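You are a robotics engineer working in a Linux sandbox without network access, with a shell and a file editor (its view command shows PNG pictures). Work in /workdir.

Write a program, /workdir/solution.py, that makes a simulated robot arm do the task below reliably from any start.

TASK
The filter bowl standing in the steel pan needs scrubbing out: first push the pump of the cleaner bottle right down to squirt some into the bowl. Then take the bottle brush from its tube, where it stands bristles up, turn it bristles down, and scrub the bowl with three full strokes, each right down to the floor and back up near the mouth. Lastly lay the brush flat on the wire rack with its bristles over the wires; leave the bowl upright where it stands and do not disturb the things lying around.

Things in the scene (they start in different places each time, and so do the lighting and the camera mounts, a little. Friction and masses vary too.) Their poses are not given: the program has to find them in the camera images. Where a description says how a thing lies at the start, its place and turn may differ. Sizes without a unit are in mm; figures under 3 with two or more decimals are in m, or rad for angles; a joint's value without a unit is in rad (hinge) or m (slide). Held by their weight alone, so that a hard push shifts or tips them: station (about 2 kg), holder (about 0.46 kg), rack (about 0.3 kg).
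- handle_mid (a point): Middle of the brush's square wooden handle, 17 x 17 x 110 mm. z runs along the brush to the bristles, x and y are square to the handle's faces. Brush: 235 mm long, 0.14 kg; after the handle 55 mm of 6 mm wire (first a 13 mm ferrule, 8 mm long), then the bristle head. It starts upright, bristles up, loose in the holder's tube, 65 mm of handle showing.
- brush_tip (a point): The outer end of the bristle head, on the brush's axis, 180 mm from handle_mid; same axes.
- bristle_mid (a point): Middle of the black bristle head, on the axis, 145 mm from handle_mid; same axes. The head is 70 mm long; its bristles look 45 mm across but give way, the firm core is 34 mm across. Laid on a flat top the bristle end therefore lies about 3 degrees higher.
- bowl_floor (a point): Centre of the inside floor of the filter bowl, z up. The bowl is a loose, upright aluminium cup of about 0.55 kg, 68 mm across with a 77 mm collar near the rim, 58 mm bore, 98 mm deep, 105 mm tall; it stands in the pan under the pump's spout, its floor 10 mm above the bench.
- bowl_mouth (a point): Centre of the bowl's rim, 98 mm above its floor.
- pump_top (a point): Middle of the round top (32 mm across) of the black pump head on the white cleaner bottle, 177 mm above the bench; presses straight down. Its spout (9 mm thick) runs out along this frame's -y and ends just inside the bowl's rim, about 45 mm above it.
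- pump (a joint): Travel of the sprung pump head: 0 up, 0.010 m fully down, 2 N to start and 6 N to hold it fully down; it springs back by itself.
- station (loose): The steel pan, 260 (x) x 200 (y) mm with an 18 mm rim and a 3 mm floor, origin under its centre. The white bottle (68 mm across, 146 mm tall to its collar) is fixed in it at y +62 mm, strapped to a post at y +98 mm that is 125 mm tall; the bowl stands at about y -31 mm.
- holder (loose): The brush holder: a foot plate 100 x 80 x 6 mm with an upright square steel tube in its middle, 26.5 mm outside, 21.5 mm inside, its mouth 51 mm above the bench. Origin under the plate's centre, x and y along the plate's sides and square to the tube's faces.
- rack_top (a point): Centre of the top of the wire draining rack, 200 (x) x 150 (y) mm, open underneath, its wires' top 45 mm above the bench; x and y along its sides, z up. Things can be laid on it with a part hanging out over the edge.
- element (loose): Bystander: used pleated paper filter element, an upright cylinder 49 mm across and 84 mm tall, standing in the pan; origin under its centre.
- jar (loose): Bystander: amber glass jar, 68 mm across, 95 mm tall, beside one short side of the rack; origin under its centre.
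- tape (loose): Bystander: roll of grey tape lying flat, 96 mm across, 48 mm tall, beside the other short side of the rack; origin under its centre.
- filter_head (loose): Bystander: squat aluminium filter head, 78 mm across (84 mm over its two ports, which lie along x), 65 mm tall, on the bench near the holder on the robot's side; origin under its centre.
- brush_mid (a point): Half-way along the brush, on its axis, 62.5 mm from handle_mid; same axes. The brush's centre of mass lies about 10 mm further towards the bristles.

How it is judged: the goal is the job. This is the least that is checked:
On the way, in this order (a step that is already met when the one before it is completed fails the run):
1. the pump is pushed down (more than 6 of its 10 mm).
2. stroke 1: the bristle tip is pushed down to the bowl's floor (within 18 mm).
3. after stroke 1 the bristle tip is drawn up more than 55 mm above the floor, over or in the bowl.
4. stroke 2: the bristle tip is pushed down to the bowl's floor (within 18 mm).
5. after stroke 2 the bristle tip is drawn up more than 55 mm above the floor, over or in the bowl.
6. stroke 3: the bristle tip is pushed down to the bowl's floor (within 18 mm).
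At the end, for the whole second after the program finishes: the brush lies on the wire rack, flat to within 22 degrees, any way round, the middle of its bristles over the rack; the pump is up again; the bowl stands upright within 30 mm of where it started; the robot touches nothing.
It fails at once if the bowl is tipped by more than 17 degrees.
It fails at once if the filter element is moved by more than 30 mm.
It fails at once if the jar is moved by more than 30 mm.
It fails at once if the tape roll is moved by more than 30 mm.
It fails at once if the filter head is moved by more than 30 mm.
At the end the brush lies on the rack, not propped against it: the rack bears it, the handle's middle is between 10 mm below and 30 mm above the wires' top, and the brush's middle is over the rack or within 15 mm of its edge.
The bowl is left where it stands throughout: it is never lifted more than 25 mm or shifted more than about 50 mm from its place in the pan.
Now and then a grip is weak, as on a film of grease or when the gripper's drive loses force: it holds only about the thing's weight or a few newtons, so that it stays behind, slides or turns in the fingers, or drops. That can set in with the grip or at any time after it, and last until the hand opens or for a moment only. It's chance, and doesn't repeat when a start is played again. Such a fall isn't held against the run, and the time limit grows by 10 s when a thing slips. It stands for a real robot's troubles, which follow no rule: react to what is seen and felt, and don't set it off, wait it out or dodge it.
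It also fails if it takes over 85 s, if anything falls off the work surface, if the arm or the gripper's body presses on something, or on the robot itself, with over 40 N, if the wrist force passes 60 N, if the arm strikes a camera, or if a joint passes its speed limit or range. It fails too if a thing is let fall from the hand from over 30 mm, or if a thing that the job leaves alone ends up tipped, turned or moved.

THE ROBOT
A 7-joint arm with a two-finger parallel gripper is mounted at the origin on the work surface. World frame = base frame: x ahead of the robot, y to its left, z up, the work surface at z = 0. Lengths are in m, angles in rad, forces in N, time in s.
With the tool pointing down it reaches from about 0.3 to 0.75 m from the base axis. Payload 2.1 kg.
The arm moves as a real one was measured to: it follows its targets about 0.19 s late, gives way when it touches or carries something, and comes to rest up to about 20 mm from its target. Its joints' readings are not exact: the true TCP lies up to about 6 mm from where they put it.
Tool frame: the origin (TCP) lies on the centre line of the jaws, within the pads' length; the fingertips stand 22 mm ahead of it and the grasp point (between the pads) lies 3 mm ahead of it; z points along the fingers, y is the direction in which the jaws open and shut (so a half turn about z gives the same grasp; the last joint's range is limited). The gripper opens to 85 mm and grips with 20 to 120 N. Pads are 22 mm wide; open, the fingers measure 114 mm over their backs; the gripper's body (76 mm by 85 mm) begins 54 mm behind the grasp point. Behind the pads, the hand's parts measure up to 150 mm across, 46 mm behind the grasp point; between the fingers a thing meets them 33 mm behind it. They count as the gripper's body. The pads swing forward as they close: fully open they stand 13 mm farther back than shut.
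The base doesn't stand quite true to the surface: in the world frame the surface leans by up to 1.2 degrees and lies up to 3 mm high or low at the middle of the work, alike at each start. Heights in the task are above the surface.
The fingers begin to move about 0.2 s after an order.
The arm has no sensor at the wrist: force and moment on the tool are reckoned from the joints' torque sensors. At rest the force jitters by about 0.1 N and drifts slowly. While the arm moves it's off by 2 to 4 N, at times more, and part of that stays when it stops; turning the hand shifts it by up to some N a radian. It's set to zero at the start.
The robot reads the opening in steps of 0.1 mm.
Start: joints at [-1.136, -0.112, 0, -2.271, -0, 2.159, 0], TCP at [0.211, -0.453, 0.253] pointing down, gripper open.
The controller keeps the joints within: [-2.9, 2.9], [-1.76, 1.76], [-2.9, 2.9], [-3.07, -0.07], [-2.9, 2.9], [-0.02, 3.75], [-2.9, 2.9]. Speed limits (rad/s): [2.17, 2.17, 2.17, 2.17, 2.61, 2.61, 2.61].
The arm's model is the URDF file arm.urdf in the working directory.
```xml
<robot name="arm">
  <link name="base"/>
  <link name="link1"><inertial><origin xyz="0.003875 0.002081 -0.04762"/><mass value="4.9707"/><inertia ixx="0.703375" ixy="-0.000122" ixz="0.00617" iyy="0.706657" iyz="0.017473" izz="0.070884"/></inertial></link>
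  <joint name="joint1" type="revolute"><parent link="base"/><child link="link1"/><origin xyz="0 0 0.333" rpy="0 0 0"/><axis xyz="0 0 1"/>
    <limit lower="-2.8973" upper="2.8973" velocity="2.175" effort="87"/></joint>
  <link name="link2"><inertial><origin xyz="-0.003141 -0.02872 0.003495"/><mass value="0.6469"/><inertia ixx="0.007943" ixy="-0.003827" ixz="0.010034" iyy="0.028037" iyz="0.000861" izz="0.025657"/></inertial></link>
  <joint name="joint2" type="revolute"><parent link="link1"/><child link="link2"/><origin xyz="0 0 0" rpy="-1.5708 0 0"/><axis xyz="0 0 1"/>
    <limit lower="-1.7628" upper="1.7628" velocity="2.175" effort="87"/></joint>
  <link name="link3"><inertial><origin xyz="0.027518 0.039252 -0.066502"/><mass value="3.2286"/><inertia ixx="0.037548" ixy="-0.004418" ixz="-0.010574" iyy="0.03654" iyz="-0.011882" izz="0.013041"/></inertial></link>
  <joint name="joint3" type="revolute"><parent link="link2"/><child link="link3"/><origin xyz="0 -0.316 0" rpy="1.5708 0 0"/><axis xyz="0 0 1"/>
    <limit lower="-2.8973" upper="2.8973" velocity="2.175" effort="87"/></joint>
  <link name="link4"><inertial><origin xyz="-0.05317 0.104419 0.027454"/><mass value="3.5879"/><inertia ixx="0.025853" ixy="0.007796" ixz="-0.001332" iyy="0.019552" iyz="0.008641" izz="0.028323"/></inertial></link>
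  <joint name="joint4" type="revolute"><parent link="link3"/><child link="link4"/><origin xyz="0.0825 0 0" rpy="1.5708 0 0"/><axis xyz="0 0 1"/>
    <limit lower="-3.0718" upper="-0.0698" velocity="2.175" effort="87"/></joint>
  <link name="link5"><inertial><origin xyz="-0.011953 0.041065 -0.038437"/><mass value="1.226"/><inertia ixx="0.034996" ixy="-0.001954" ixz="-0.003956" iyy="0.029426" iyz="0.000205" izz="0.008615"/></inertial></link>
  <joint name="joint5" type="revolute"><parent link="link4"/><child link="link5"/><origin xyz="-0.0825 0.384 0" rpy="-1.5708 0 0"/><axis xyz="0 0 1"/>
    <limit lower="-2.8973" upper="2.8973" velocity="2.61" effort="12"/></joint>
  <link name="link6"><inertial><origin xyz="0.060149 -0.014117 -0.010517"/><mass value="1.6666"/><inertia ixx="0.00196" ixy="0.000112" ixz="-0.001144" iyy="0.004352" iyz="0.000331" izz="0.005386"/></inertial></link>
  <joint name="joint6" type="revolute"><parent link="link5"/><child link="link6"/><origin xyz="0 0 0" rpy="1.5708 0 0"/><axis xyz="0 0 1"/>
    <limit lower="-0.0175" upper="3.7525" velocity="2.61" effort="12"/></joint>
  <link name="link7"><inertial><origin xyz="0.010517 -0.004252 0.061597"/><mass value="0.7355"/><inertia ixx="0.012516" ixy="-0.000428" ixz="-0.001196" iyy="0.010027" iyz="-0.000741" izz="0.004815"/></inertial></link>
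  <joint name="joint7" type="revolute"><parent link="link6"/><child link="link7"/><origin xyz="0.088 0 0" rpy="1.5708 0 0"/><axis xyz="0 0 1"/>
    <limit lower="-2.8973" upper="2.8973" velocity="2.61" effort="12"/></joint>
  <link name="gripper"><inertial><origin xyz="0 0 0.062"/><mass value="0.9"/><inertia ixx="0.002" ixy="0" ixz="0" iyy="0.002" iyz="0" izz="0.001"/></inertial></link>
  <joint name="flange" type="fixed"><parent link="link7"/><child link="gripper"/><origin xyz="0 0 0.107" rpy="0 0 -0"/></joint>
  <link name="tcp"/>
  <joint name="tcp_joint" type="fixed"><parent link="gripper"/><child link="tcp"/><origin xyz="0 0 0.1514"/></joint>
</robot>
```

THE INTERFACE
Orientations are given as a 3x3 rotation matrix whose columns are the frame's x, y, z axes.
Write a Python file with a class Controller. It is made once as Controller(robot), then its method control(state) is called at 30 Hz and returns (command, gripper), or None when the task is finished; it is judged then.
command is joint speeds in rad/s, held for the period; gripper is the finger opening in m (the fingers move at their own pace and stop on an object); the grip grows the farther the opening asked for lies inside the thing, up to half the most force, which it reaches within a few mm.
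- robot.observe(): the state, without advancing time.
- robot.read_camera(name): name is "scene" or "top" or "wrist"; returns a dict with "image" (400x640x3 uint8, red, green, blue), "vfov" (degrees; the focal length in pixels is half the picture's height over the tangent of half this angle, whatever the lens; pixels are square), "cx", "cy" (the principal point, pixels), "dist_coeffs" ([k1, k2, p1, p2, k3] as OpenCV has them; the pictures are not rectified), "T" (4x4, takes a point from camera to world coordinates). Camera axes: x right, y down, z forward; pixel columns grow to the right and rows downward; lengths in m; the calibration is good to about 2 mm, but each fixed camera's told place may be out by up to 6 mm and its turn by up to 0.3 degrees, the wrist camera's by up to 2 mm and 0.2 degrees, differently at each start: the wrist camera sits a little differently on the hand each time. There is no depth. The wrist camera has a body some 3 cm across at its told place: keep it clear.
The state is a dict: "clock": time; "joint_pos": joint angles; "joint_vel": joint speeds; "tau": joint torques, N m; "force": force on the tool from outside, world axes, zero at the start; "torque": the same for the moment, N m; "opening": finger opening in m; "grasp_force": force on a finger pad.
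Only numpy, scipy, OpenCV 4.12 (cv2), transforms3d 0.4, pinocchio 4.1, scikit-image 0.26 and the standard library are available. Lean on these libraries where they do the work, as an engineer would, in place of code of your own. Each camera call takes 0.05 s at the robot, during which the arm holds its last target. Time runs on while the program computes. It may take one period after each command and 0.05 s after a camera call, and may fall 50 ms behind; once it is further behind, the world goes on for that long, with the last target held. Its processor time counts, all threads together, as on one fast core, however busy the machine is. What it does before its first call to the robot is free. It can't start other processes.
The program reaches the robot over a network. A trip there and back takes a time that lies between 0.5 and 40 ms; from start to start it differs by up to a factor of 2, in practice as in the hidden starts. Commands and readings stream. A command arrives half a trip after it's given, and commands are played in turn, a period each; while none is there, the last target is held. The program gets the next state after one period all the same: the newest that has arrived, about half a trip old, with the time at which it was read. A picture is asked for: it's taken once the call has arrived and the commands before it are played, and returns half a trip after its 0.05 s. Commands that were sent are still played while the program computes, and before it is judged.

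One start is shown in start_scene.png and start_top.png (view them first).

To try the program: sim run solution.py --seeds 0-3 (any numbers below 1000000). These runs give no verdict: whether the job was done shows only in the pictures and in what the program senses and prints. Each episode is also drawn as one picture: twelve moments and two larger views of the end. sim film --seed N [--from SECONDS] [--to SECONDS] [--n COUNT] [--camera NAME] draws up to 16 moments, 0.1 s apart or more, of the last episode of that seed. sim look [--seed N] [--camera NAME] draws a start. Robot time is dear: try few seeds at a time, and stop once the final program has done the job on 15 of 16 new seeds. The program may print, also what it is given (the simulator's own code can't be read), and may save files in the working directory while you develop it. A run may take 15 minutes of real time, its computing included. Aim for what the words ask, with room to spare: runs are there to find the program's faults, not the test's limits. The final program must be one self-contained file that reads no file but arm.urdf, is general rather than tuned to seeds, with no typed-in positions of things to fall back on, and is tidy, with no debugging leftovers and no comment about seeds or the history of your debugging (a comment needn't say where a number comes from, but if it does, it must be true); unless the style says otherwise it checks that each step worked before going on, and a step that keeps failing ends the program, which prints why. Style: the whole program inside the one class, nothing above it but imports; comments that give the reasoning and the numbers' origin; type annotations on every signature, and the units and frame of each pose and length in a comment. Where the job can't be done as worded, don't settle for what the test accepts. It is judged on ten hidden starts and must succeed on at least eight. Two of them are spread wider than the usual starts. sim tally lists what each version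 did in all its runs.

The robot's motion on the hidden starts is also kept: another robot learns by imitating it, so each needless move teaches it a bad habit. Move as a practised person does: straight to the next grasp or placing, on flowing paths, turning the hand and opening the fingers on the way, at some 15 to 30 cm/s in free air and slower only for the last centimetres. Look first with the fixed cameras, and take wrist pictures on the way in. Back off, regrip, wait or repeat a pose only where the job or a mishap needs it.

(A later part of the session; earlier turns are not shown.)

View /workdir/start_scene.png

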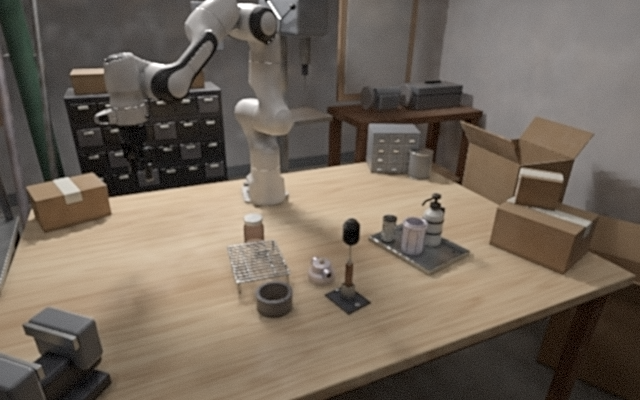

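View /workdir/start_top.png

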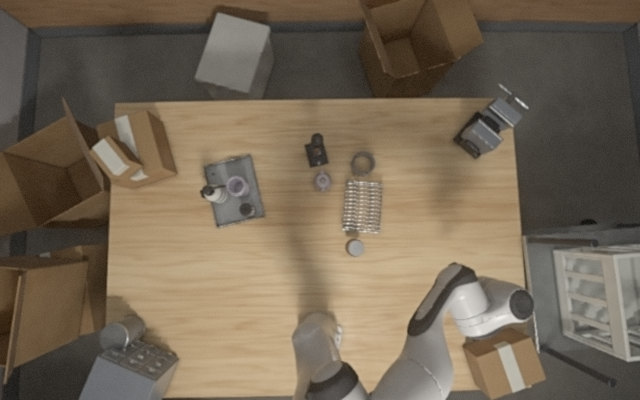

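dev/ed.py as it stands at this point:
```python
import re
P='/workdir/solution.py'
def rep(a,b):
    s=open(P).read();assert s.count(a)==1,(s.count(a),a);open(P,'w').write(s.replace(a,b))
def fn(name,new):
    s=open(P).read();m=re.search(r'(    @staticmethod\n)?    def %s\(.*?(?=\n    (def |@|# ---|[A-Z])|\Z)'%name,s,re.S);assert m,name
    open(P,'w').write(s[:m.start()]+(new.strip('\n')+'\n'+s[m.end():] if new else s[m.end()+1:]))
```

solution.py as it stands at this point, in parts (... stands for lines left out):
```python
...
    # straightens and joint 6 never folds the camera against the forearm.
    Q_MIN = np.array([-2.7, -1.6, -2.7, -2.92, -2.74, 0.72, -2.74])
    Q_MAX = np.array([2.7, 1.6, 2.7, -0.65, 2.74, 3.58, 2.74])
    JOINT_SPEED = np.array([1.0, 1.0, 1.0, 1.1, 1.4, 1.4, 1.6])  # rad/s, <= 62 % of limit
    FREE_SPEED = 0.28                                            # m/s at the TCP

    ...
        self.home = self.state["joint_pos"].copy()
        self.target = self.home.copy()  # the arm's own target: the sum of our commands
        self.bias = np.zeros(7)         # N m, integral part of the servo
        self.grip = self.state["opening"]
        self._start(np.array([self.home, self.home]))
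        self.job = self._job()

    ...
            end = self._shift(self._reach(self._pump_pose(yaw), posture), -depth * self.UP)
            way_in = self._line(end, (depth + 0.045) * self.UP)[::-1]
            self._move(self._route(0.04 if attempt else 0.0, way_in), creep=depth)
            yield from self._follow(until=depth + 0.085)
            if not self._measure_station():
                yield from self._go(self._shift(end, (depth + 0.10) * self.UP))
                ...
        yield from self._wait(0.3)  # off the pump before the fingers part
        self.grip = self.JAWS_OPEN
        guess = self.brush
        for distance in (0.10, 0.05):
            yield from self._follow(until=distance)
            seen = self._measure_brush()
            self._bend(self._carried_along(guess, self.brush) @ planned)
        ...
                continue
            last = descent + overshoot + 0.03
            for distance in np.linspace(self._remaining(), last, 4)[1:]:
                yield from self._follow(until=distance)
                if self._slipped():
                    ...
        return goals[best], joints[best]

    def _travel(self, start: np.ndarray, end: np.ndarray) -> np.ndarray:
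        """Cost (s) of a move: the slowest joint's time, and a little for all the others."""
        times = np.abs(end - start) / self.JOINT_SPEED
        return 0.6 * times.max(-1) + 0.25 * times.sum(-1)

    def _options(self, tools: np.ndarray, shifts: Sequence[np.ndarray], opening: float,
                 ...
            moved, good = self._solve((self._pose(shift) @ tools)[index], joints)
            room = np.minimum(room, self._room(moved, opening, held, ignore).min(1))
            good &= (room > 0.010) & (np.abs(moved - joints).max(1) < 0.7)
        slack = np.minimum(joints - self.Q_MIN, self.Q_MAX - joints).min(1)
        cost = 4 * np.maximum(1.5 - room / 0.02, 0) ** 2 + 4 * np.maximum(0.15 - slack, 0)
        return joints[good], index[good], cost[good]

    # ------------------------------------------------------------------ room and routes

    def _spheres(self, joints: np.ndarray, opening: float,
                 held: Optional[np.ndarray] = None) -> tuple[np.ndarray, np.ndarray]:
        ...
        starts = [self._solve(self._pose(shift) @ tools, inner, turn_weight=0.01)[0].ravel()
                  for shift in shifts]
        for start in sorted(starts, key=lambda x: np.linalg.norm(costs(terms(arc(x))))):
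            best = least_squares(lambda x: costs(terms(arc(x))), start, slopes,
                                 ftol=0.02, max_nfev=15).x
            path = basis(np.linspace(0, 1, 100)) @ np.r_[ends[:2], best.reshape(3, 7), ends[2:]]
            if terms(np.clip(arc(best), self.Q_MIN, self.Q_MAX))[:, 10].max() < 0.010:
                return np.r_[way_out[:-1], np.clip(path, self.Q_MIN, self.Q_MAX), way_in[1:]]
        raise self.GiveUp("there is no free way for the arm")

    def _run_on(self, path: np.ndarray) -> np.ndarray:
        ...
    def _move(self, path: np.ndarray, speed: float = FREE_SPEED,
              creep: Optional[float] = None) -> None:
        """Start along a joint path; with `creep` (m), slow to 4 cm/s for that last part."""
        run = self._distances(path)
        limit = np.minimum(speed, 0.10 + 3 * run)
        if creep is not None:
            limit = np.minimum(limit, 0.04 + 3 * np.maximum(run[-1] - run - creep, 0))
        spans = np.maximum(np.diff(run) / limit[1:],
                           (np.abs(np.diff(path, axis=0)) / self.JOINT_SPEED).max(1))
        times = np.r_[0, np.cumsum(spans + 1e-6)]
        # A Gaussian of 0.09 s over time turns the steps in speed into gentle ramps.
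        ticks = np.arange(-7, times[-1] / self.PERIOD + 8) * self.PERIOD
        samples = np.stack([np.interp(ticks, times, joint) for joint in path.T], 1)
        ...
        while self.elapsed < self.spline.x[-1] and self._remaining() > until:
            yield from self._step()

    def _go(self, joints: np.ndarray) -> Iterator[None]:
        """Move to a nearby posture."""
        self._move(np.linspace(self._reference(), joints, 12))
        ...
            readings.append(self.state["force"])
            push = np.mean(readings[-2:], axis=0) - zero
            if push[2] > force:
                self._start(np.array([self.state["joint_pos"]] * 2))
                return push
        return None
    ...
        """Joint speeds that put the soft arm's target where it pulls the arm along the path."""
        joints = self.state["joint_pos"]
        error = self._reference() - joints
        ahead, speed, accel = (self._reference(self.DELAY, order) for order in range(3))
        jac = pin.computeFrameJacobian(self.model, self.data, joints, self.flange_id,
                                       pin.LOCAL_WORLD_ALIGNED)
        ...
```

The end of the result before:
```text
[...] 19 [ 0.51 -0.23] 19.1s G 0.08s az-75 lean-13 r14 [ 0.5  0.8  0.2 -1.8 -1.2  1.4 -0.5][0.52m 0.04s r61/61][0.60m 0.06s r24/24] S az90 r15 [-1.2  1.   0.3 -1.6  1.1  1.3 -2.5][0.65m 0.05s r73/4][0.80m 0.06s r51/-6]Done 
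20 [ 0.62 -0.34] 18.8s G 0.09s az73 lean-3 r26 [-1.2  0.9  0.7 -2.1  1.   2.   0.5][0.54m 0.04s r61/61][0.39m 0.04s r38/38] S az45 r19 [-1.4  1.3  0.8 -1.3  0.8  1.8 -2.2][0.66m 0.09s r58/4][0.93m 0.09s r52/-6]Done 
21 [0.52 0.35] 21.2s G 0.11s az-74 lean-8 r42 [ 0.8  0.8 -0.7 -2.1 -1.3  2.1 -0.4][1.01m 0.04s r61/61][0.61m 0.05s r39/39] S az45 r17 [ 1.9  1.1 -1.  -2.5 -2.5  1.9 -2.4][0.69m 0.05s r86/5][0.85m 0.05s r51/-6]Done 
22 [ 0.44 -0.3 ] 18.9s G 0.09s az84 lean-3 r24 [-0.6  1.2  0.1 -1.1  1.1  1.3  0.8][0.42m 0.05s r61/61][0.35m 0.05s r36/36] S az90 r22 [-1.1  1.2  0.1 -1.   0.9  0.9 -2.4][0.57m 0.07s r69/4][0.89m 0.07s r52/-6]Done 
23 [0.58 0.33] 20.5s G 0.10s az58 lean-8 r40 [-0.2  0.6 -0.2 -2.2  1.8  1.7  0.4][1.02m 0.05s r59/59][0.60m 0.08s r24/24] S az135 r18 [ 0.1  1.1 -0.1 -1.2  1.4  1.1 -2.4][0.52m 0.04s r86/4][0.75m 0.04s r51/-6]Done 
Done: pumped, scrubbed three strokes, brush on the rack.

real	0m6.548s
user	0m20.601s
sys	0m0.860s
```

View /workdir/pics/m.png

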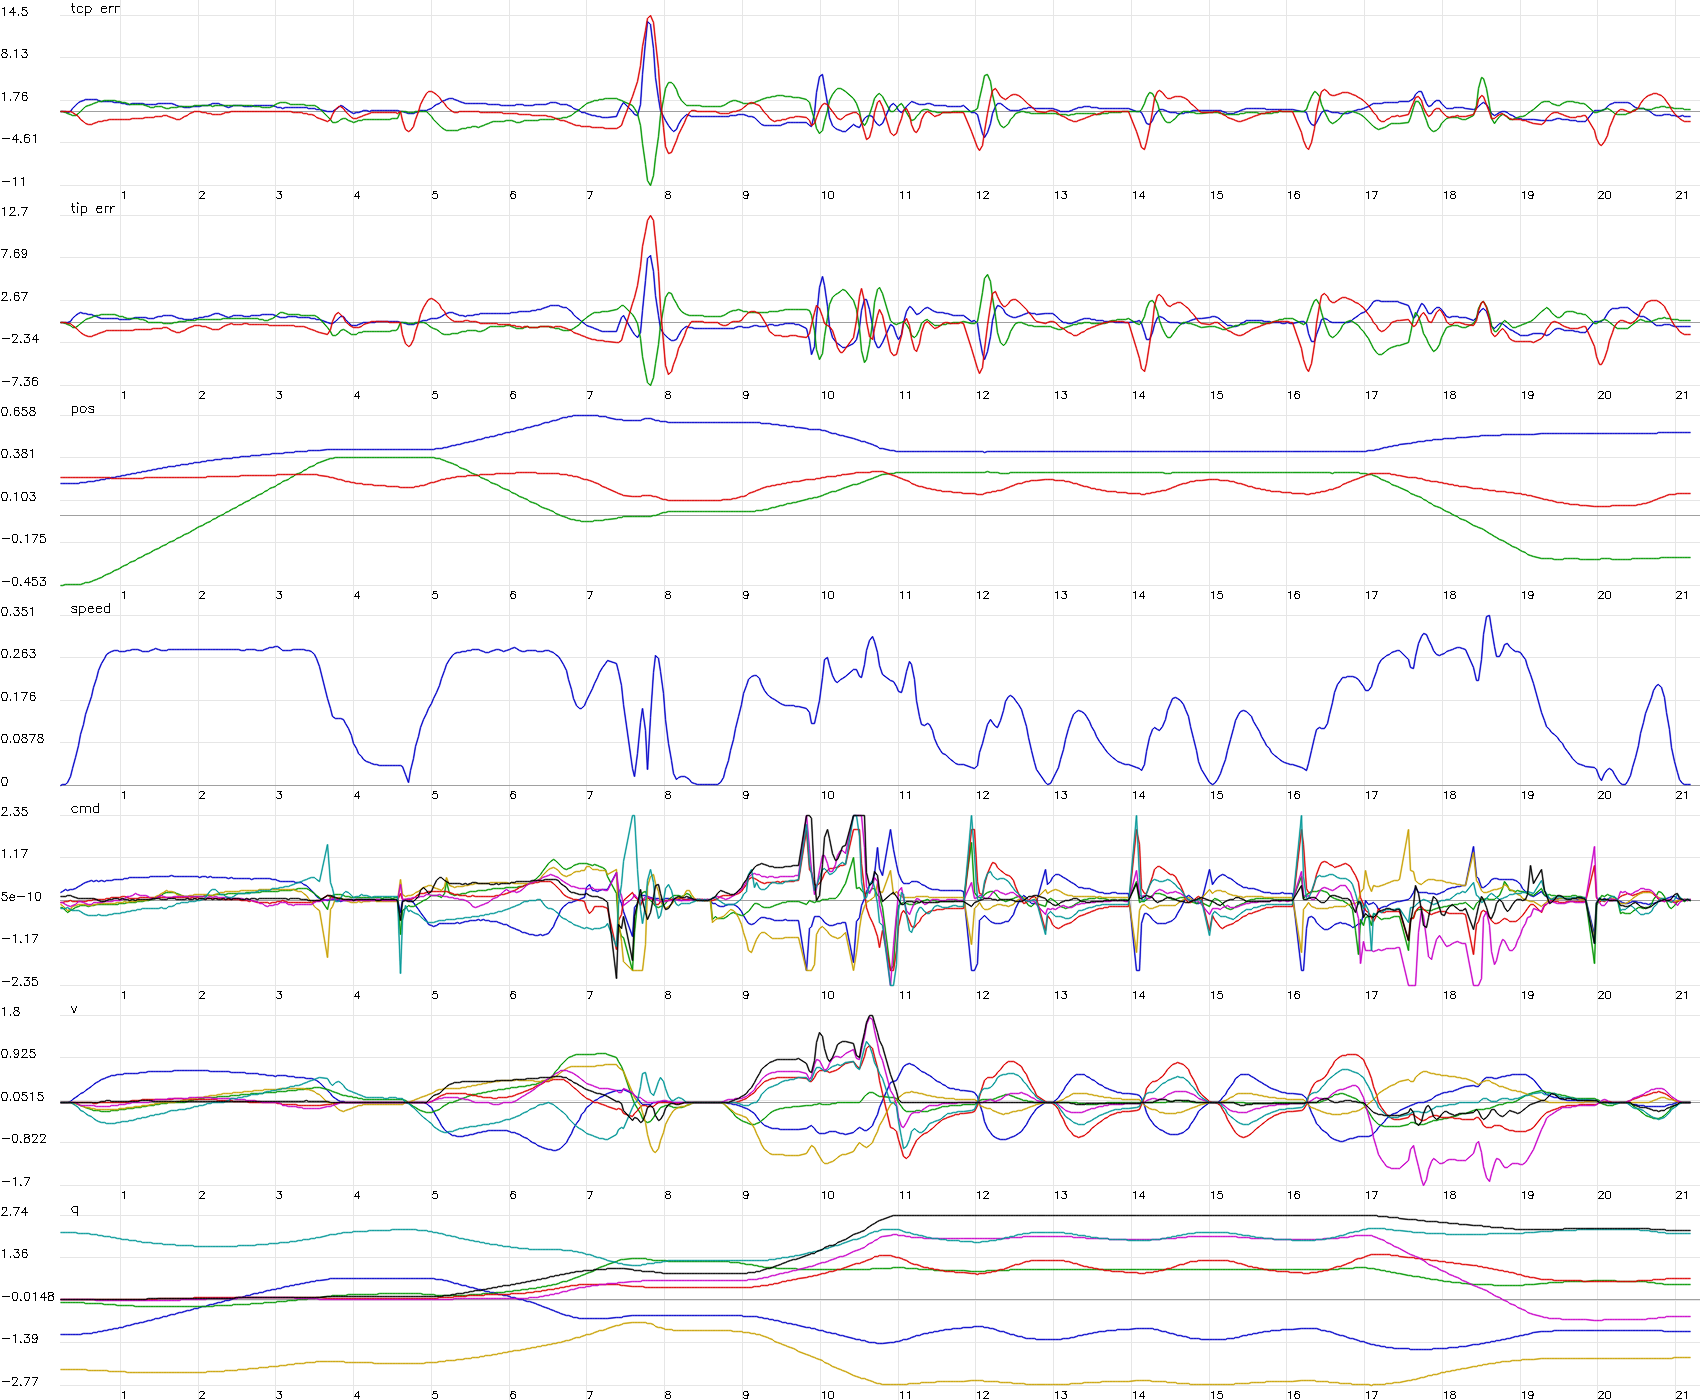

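```bash
cd /workdir; python - <<'E'
import sys;sys.path.insert(0,'/workdir/dev')
from ed import *
rep('''            best = least_squares(lambda x: costs(terms(arc(x))), start, slopes,
                                 ftol=0.02, max_nfev=15).x
            path = basis(np.linspace(0, 1, 100)) @ np.r_[ends[:2], best.reshape(3, 7), ends[2:]]
            if terms(np.clip(arc(best), self.Q_MIN, self.Q_MAX))[:, 10].max() < 0.010:
                return np.r_[way_out[:-1], np.clip(path, self.Q_MIN, self.Q_MAX), way_in[1:]]
''','''            best = least_squares(lambda x: costs(terms(arc(x))), start, slopes,
                                 np.tile((self.Q_MIN, self.Q_MAX), 3), ftol=0.01, max_nfev=20).x
            if terms(arc(best))[:, 10].max() < 0.012:
                knots = np.r_[ends[:2], best.reshape(3, 7), ends[2:]]
                return np.r_[way_out[:-1], basis(np.linspace(0, 1, 100)) @ knots, way_in[1:]]
''')
rep('np.array([1.0, 1.0, 1.0, 1.1, 1.4, 1.4, 1.6])  # rad/s, <= 62 % of limit','np.array([0.8, 0.8, 0.8, 0.9, 1.2, 1.2, 1.4])  # rad/s, <= 54 % of limit')
rep('''        times = np.r_[0, np.cumsum(spans + 1e-6)]
''','''        # Bends in joint space are taken at 2 rad/s^2, and so is the slowing before them.
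        steps = np.linalg.norm(np.diff(path, axis=0), axis=1)
        turning = np.linalg.norm(np.diff(np.diff(path, axis=0) / steps[:, None], axis=0), axis=1)
        pace = np.minimum((steps / spans) ** 2, 2 * steps / np.maximum(np.r_[0, turning], 1e-6))
        along = np.cumsum(steps)
        pace = np.maximum(pace + 4 * np.abs(along[:, None] - along), 1e-3).min(1)
        times = np.r_[0, np.cumsum(steps / np.sqrt(pace))]
''')
rep('''        run = self._distances(path)
        limit = np.minimum(speed''','''        path = path[np.r_[True, np.abs(np.diff(path, axis=0)).max(1) > 1e-5]]
        if len(path) < 2:
            return
        run = self._distances(path)
        limit = np.minimum(speed''')
rep('''        times = np.abs(end - start) / self.JOINT_SPEED
        return 0.6 * times.max(-1) + 0.25 * times.sum(-1)''','''        times = np.abs(end - start) / self.JOINT_SPEED
        return 0.4 * times.max(-1) + 0.3 * times[..., :6].sum(-1)''')
rep("Cost (s) of a move: the slowest joint's time, and a little for all the others.","Cost (s) of a move: the slowest joint's time, and all that swings the arm.")
rep('''        slack = np.minimum(joints - self.Q_MIN, self.Q_MAX - joints).min(1)
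        cost = 4 * np.maximum(1.5 - room / 0.02, 0) ** 2 + 4 * np.maximum(0.15 - slack, 0)
''','''        slack = np.minimum(joints - self.Q_MIN, self.Q_MAX - joints)
        cost = (4 * np.maximum(1.5 - room / 0.02, 0) ** 2         # under 30 mm of room
                + 4 * np.maximum(0.25 - slack.min(1), 0)          # a joint near its end
                + 2 * np.maximum(joints[:, 3] + 1.2, 0)           # elbow nearly straight
                + 0.5 * joints[:, 2] ** 2)                        # elbow swung out
''')
rep('''self._start(np.array([self.state["joint_pos"]] * 2))''','''self._start(np.array([self._reference()] * 2))''')
rep('''    def _go(self''','''    def _follow_to_look(self, until: float) -> Iterator[None]:
        """Go on until `until` (m) is left, and get ready to take a picture in motion.

        A camera call holds the arm's target for about 0.08 s. Sending half of that
        stretch beforehand keeps the motion even.
        """
        yield from self._follow(until)
        self.lead = 0.04
        yield
        self.lead = 0.0

    def _go(self''')
rep("(self._reference(self.DELAY, order) for","(self._reference(self.DELAY + self.lead, order) for")
rep('''        self.grip = self.state["opening"]
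''','''        self.lead = 0.0                 # s by which the next command runs ahead
        self.grip = self.state["opening"]
''')
rep("self._follow(until=depth + 0.085)","self._follow_to_look(depth + 0.085)")
s=open(P).read().replace("self._follow(until=distance)","self._follow_to_look(distance)");open(P,'w').write(s)
rep("for distance in (0.10, 0.05):","for distance in (0.11, 0.05):")
E
time python dev/plan.py 0 24; python dev/off.py 0;  python dev/plan.py 1000 1200 > /tmp/w.txt; grep -c Done /tmp/w.txt; grep -E "Stop|NOSC" /tmp/w.txt | cut -c1-330
```

View /workdir/pics/m.png

```text
0 [0.43 0.32] 23.4s G 0.06s az104 lean-13 r15 [-0.6  1.1  0.4 -1.3  0.7  1.5  0.8][0.96m 0.05s r61/61][0.71m 0.07s r25/25] S az60 r15 [-0.9  0.9  0.8 -2.6  2.   1.9  2.7][0.57m 0.05s r45/5][0.80m 0.05s r51/-6]Done 
1 [ 0.43 -0.17] 21.0s G 0.11s az88 lean-3 r26 [-0.5  0.9  0.3 -1.7  1.2  1.7  0.6][0.48m 0.05s r61/61][0.40m 0.05s r39/39] S az60 r21 [-1.2  1.   0.4 -1.5  0.7  1.2 -2.5][0.63m 0.06s r80/4][0.84m 0.06s r52/-6]Done 
2 [0.5  0.29] 23.4s G 0.07s az83 lean-13 r33 [-0.3  1.1  0.  -1.2  1.3  1.6  0.8][0.95m 0.05s r61/61][0.58m 0.15s r24/24] S az60 r15 [-1.   1.   0.9 -2.6  2.1  1.9  2.6][0.57m 0.05s r71/5][0.80m 0.04s r51/-6]Done 
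3 [ 0.56 -0.28] 22.0s G 0.08s az103 lean-8 r24 [-0.6  1.4  0.6 -0.9  0.6  1.4  1. ][0.50m 0.05s r61/61][0.40m 0.06s r20/20] S az60 r18 [-1.2  1.4  0.5 -0.9  0.9  1.2 -2.2][0.64m 0.09s r48/4][0.83m 0.09s r51/-6]Done 
4 [0.44 0.36] 22.4s G 0.09s az85 lean-8 r42 [-0.3  0.7 -0.  -2.   1.3  1.6  0.4][0.99m 0.04s r61/61][0.60m 0.10s r23/23] S az135 r18 [-0.3  1.   0.6 -1.7  0.8  1.5 -2.5][0.52m 0.04s r86/4][0.79m 0.05s r51/-6]Done 
5 [ 0.47 -0.26] 20.9s G 0.11s az90 lean-8 r29 [-0.4  1.2  0.1 -1.1  1.2  1.4  0.8][0.47m 0.05s r61/61][0.38m 0.04s r40/40] S az90 r18 [-1.1  1.1  0.1 -1.3  1.   1.  -2.5][0.63m 0.07s r54/4][0.79m 0.09s r51/-6]Done 
6 [0.6  0.32] 22.6s G 0.11s az61 lean-3 r22 [-0.2  0.6 -0.2 -2.3  1.8  1.5  0.3][1.01m 0.05s r24/24][0.62m 0.08s r24/24] S az90 r22 [-0.1  0.8  0.1 -1.7  1.5  1.6 -2.6][0.49m 0.05s r97/4][0.84m 0.05s r52/-6]Done 
7 [ 0.55 -0.33] 21.3s G 0.10s az-106 lean-3 r26 [ 0.2  0.9  0.1 -1.6 -1.1  1.2 -0.5][0.50m 0.05s r61/61][0.51m 0.11s r24/24] S az60 r21 [-1.1  0.9  0.1 -1.6  1.4  1.5 -2.5][0.57m 0.10s r76/4][0.99m 0.08s r52/-6]Done 
8 [0.5  0.35] 22.2s G 0.11s az87 lean-3 r26 [-0.4  0.7  0.1 -2.1  1.3  1.6  0.4][0.99m 0.05s r36/36][0.63m 0.10s r24/24] S az105 r22 [-0.4  1.   0.6 -1.6  0.9  1.6 -2.4][0.47m 0.04s r95/4][0.82m 0.04s r52/-6]Done 
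9 [ 0.6  -0.33] 20.9s G 0.10s az55 lean-3 r26 [-0.7  0.6  0.1 -2.2  1.6  1.7  0.3][0.51m 0.05s r61/61][0.35m 0.04s r37/37] S az45 r19 [-0.9  1.3 -0.  -0.9  1.4  1.2 -2.2][0.62m 0.08s r29/4][0.86m 0.07s r52/-6]Done 
10 [0.57 0.2 ] 21.7s G 0.08s az82 lean-13 r26 [-0.5  0.7  0.  -1.9  1.2  1.6  0.5][0.90m 0.04s r38/38][0.56m 0.13s r24/24] S az120 r15 [-0.4  1.   0.3 -1.6  1.2  1.3 -2.5][0.44m 0.04s r73/4][0.74m 0.06s r51/-6]Done 
11 [0.44 0.25] 21.2s G 0.10s az-107 lean-8 r42 [ 0.1  0.9  0.1 -1.6 -1.2  1.3 -0.5][0.89m 0.04s r61/61][0.53m 0.05s r40/40] S az135 r18 [-0.7  1.   0.6 -1.9  0.7  1.5 -2.5][0.60m 0.05s r86/4][0.74m 0.05s r51/-6]Done 
12 [ 0.42 -0.2 ] 20.9s G 0.10s az68 lean-3 r23 [-0.6  0.9  0.1 -1.7  1.4  1.6  0.6][0.47m 0.05s r61/61][0.35m 0.04s r25/25] S az90 r22 [-1.3  1.   0.5 -1.5  0.6  1.2 -2.5][0.57m 0.07s r60/4][0.82m 0.06s r52/-6]Done 
13 [ 0.51 -0.16] 21.5s G 0.07s az-44 lean-13 r21 [ 0.2  0.6  0.  -2.  -2.   2.  -0.5][0.55m 0.04s r61/61][0.34m 0.05s r40/40] S az75 r15 [-1.2  1.1  0.4 -1.5  0.9  1.3 -2.4][0.52m 0.05s r73/4][0.85m 0.05s r51/-6]Done 
14 [ 0.5  -0.36] 21.5s G 0.09s az87 lean-8 r24 [-0.5  1.2  0.1 -1.1  1.1  1.3  0.8][0.43m 0.04s r61/61][0.37m 0.06s r29/29] S az45 r17 [-0.9  1.  -0.2 -1.4  1.5  1.1 -2.5][0.65m 0.06s r43/4][0.99m 0.06s r51/-6]Done 
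15 [0.51 0.39] 23.3s G 0.11s az93 lean-8 r42 [-0.4  0.9 -0.1 -1.5  1.2  1.4  0.6][1.05m 0.05s r61/61][0.78m 0.09s r22/22] S az135 r18 [ 0.1  1.1  0.2 -1.3  1.2  1.2 -2.4][0.61m 0.04s r86/4][0.94m 0.05s r51/-6]Done 
16 [ 0.4  -0.19] 20.6s G 0.11s az66 lean-3 r23 [-0.7  0.9  0.2 -1.7  1.4  1.6  0.6][0.47m 0.05s r61/61][0.36m 0.05s r40/40] S az90 r22 [-1.4  0.9  0.5 -1.7  0.6  1.2 -2.5][0.56m 0.07s r69/4][0.77m 0.08s r52/-6]Done 
17 [0.54 0.29] 21.9s G 0.10s az46 lean-8 r31 [-0.6  0.6  0.2 -2.3  1.8  1.9  0.3][0.96m 0.04s r61/61][0.56m 0.11s r25/25] S az120 r18 [-0.2  1.   0.3 -1.5  1.1  1.3 -2.4][0.52m 0.05s r86/4][0.74m 0.04s r51/-6]Done 
18 [0.37 0.31] 22.1s G 0.11s az69 lean-8 r42 [-0.3  0.7  0.  -2.   1.6  1.8  0.5][0.93m 0.04s r61/61][0.56m 0.07s r25/25] S az135 r16 [-0.6  0.8  0.6 -2.1  0.9  1.6 -2.6][0.57m 0.04s r86/4][0.78m 0.05s r51/-6]Done 
19 [ 0.51 -0.23] 20.9s G 0.08s az-75 lean-13 r14 [ 0.5  0.8  0.2 -1.8 -1.2  1.4 -0.5][0.52m 0.05s r61/61][0.59m 0.13s r24/24] S az90 r15 [-1.2  1.   0.3 -1.6  1.1  1.3 -2.5][0.65m 0.07s r73/4][0.80m 0.08s r51/-6]Done 
20 [ 0.62 -0.34] 21.0s G 0.09s az73 lean-3 r26 [-0.5  0.7 -0.  -2.   1.4  1.5  0.4][0.54m 0.05s r61/61][0.39m 0.05s r40/40] S az45 r19 [-0.6  1.2 -0.6 -1.2  2.   1.1 -2.3][0.68m 0.07s r56/4][0.94m 0.12s r52/-6]Done 
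21 [0.52 0.35] 22.7s G 0.12s az-74 lean-8 r42 [ 0.1  0.6  0.1 -2.1 -1.6  1.7 -0.4][1.01m 0.05s r61/61][0.61m 0.05s r40/40] S az135 r18 [-0.   1.   0.1 -1.6  1.2  1.3 -2.5][0.69m 0.06s r86/4][0.85m 0.05s r51/-6]Done 
22 [ 0.44 -0.3 ] 21.1s G 0.11s az84 lean-8 r40 [-0.6  1.1 -0.  -1.1  1.1  1.3  0.8][0.42m 0.05s r61/61][0.35m 0.05s r38/38] S az75 r18 [-1.1  1.1  0.1 -1.3  1.   1.  -2.5][0.58m 0.09s r65/4][0.87m 0.07s r51/-6]Done 
23 [0.58 0.33] 22.4s G 0.11s az58 lean-8 r40 [-0.2  0.6 -0.2 -2.2  1.8  1.7  0.4][1.02m 0.05s r59/59][0.60m 0.10s r24/24] S az135 r18 [ 0.1  1.1 -0.1 -1.2  1.4  1.1 -2.4][0.52m 0.05s r86/4][0.75m 0.05s r51/-6]Done 
Done: pumped, scrubbed three strokes, brush on the rack.
189
1001 [0.64 0.37] 0.0s G 0.10s az72 lean-8 r42 [-0.5  1.1  0.1 -1.3  1.3  1.6  0.8]Stopped: a pose that the job needs is out of the arm's reach. 
1009 [ 0.53 -0.4 ] 10.6s G 0.12s az-58 lean-42 r44 [ 0.1  0.5  0.1 -2.  -1.4  2.3 -0.9][0.41m 0.04s r61/61][0.54m 0.08s r24/24] NOSCRUB[0.58m 0.05s r49/32]Stopped: the hand has no room to grip the brush. 
1023 [ 0.63 -0.41] 12.2s G 0.14s az52 lean-42 r44 [-0.4  0.6  0.1 -1.8  1.2  2.3  1. ][0.51m 0.05s r61/61][0.37m 0.05s r31/31] NOSCRUB[0.68m 0.05s r49/32]Stopped: the hand has no room to grip the brush. 
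1027 [ 0.62 -0.39] 11.5s G 0.14s az50 lean-42 r44 [-0.2  0.4  0.  -2.1  1.5  2.5  0.9][0.50m 0.05s r61/61][0.44m 0.05s r31/31] NOSCRUB[0.53m 0.05s r49/32]Stopped: the hand has no room to grip the brush. 
1073 [ 0.63 -0.31] 11.3s G 0.09s az-73 lean-42 r44 [ 0.2  0.4  0.1 -2.1 -1.1  2.2 -0.8][0.56m 0.04s r61/61][0.53m 0.08s r24/24] NOSCRUB[0.48m 0.04s r49/32]Stopped: the hand has no room to grip the brush. 
1101 [ 0.36 -0.38] 10.6s G 0.13s az-77 lean-42 r44 [ 0.1  0.5  0.2 -2.  -1.1  2.  -0.8][0.28m 0.04s r61/61][0.62m 0.10s r24/24] NOSCRUB[0.53m 0.05s r49/32]Stopped: the hand has no room to grip the brush. 
1105 [0.5  0.27] 12.5s G 0.08s az-93 lean-42 r44 [ 0.3  0.8 -0.1 -1.4 -0.8  1.9 -0.9][0.93m 0.05s r61/61][0.49m 0.04s r31/31] NOSCRUB[0.47m 0.04s r49/32]Stopped: the hand has no room to grip the brush. 
1152 [ 0.54 -0.4 ] 11.7s G 0.12s az72 lean-42 r44 [-0.4  0.8  0.  -1.4  0.9  2.   1. ][0.43m 0.05s r61/61][0.40m 0.04s r31/31] NOSCRUB[0.68m 0.05s r49/32]Stopped: the hand has no room to grip the brush. 
1155 [0.6 0.2] 13.6s G 0.08s az67 lean-42 r44 [-0.3  0.8 -0.  -1.4  1.   2.1  1.1][0.90m 0.04s r61/61][0.56m 0.07s r24/24] NOSCRUB[0.47m 0.04s r49/33]Stopped: the hand has no room to grip the brush. 
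1169 [0.65 0.41] 0.0sStopped: a pose that the job needs is out of the arm's reach. 
1191 [ 0.6  -0.29] 11.0s G 0.08s az-92 lean-42 r44 [ 0.3  1.  -0.1 -1.1 -0.8  1.8 -1. ][0.56m 0.04s r61/61][0.52m 0.10s r24/24] NOSCRUB[0.52m 0.05s r49/25]Stopped: the hand has no room to grip the brush. 

real	0m6.384s
user	0m20.732s
sys	0m0.722s
```

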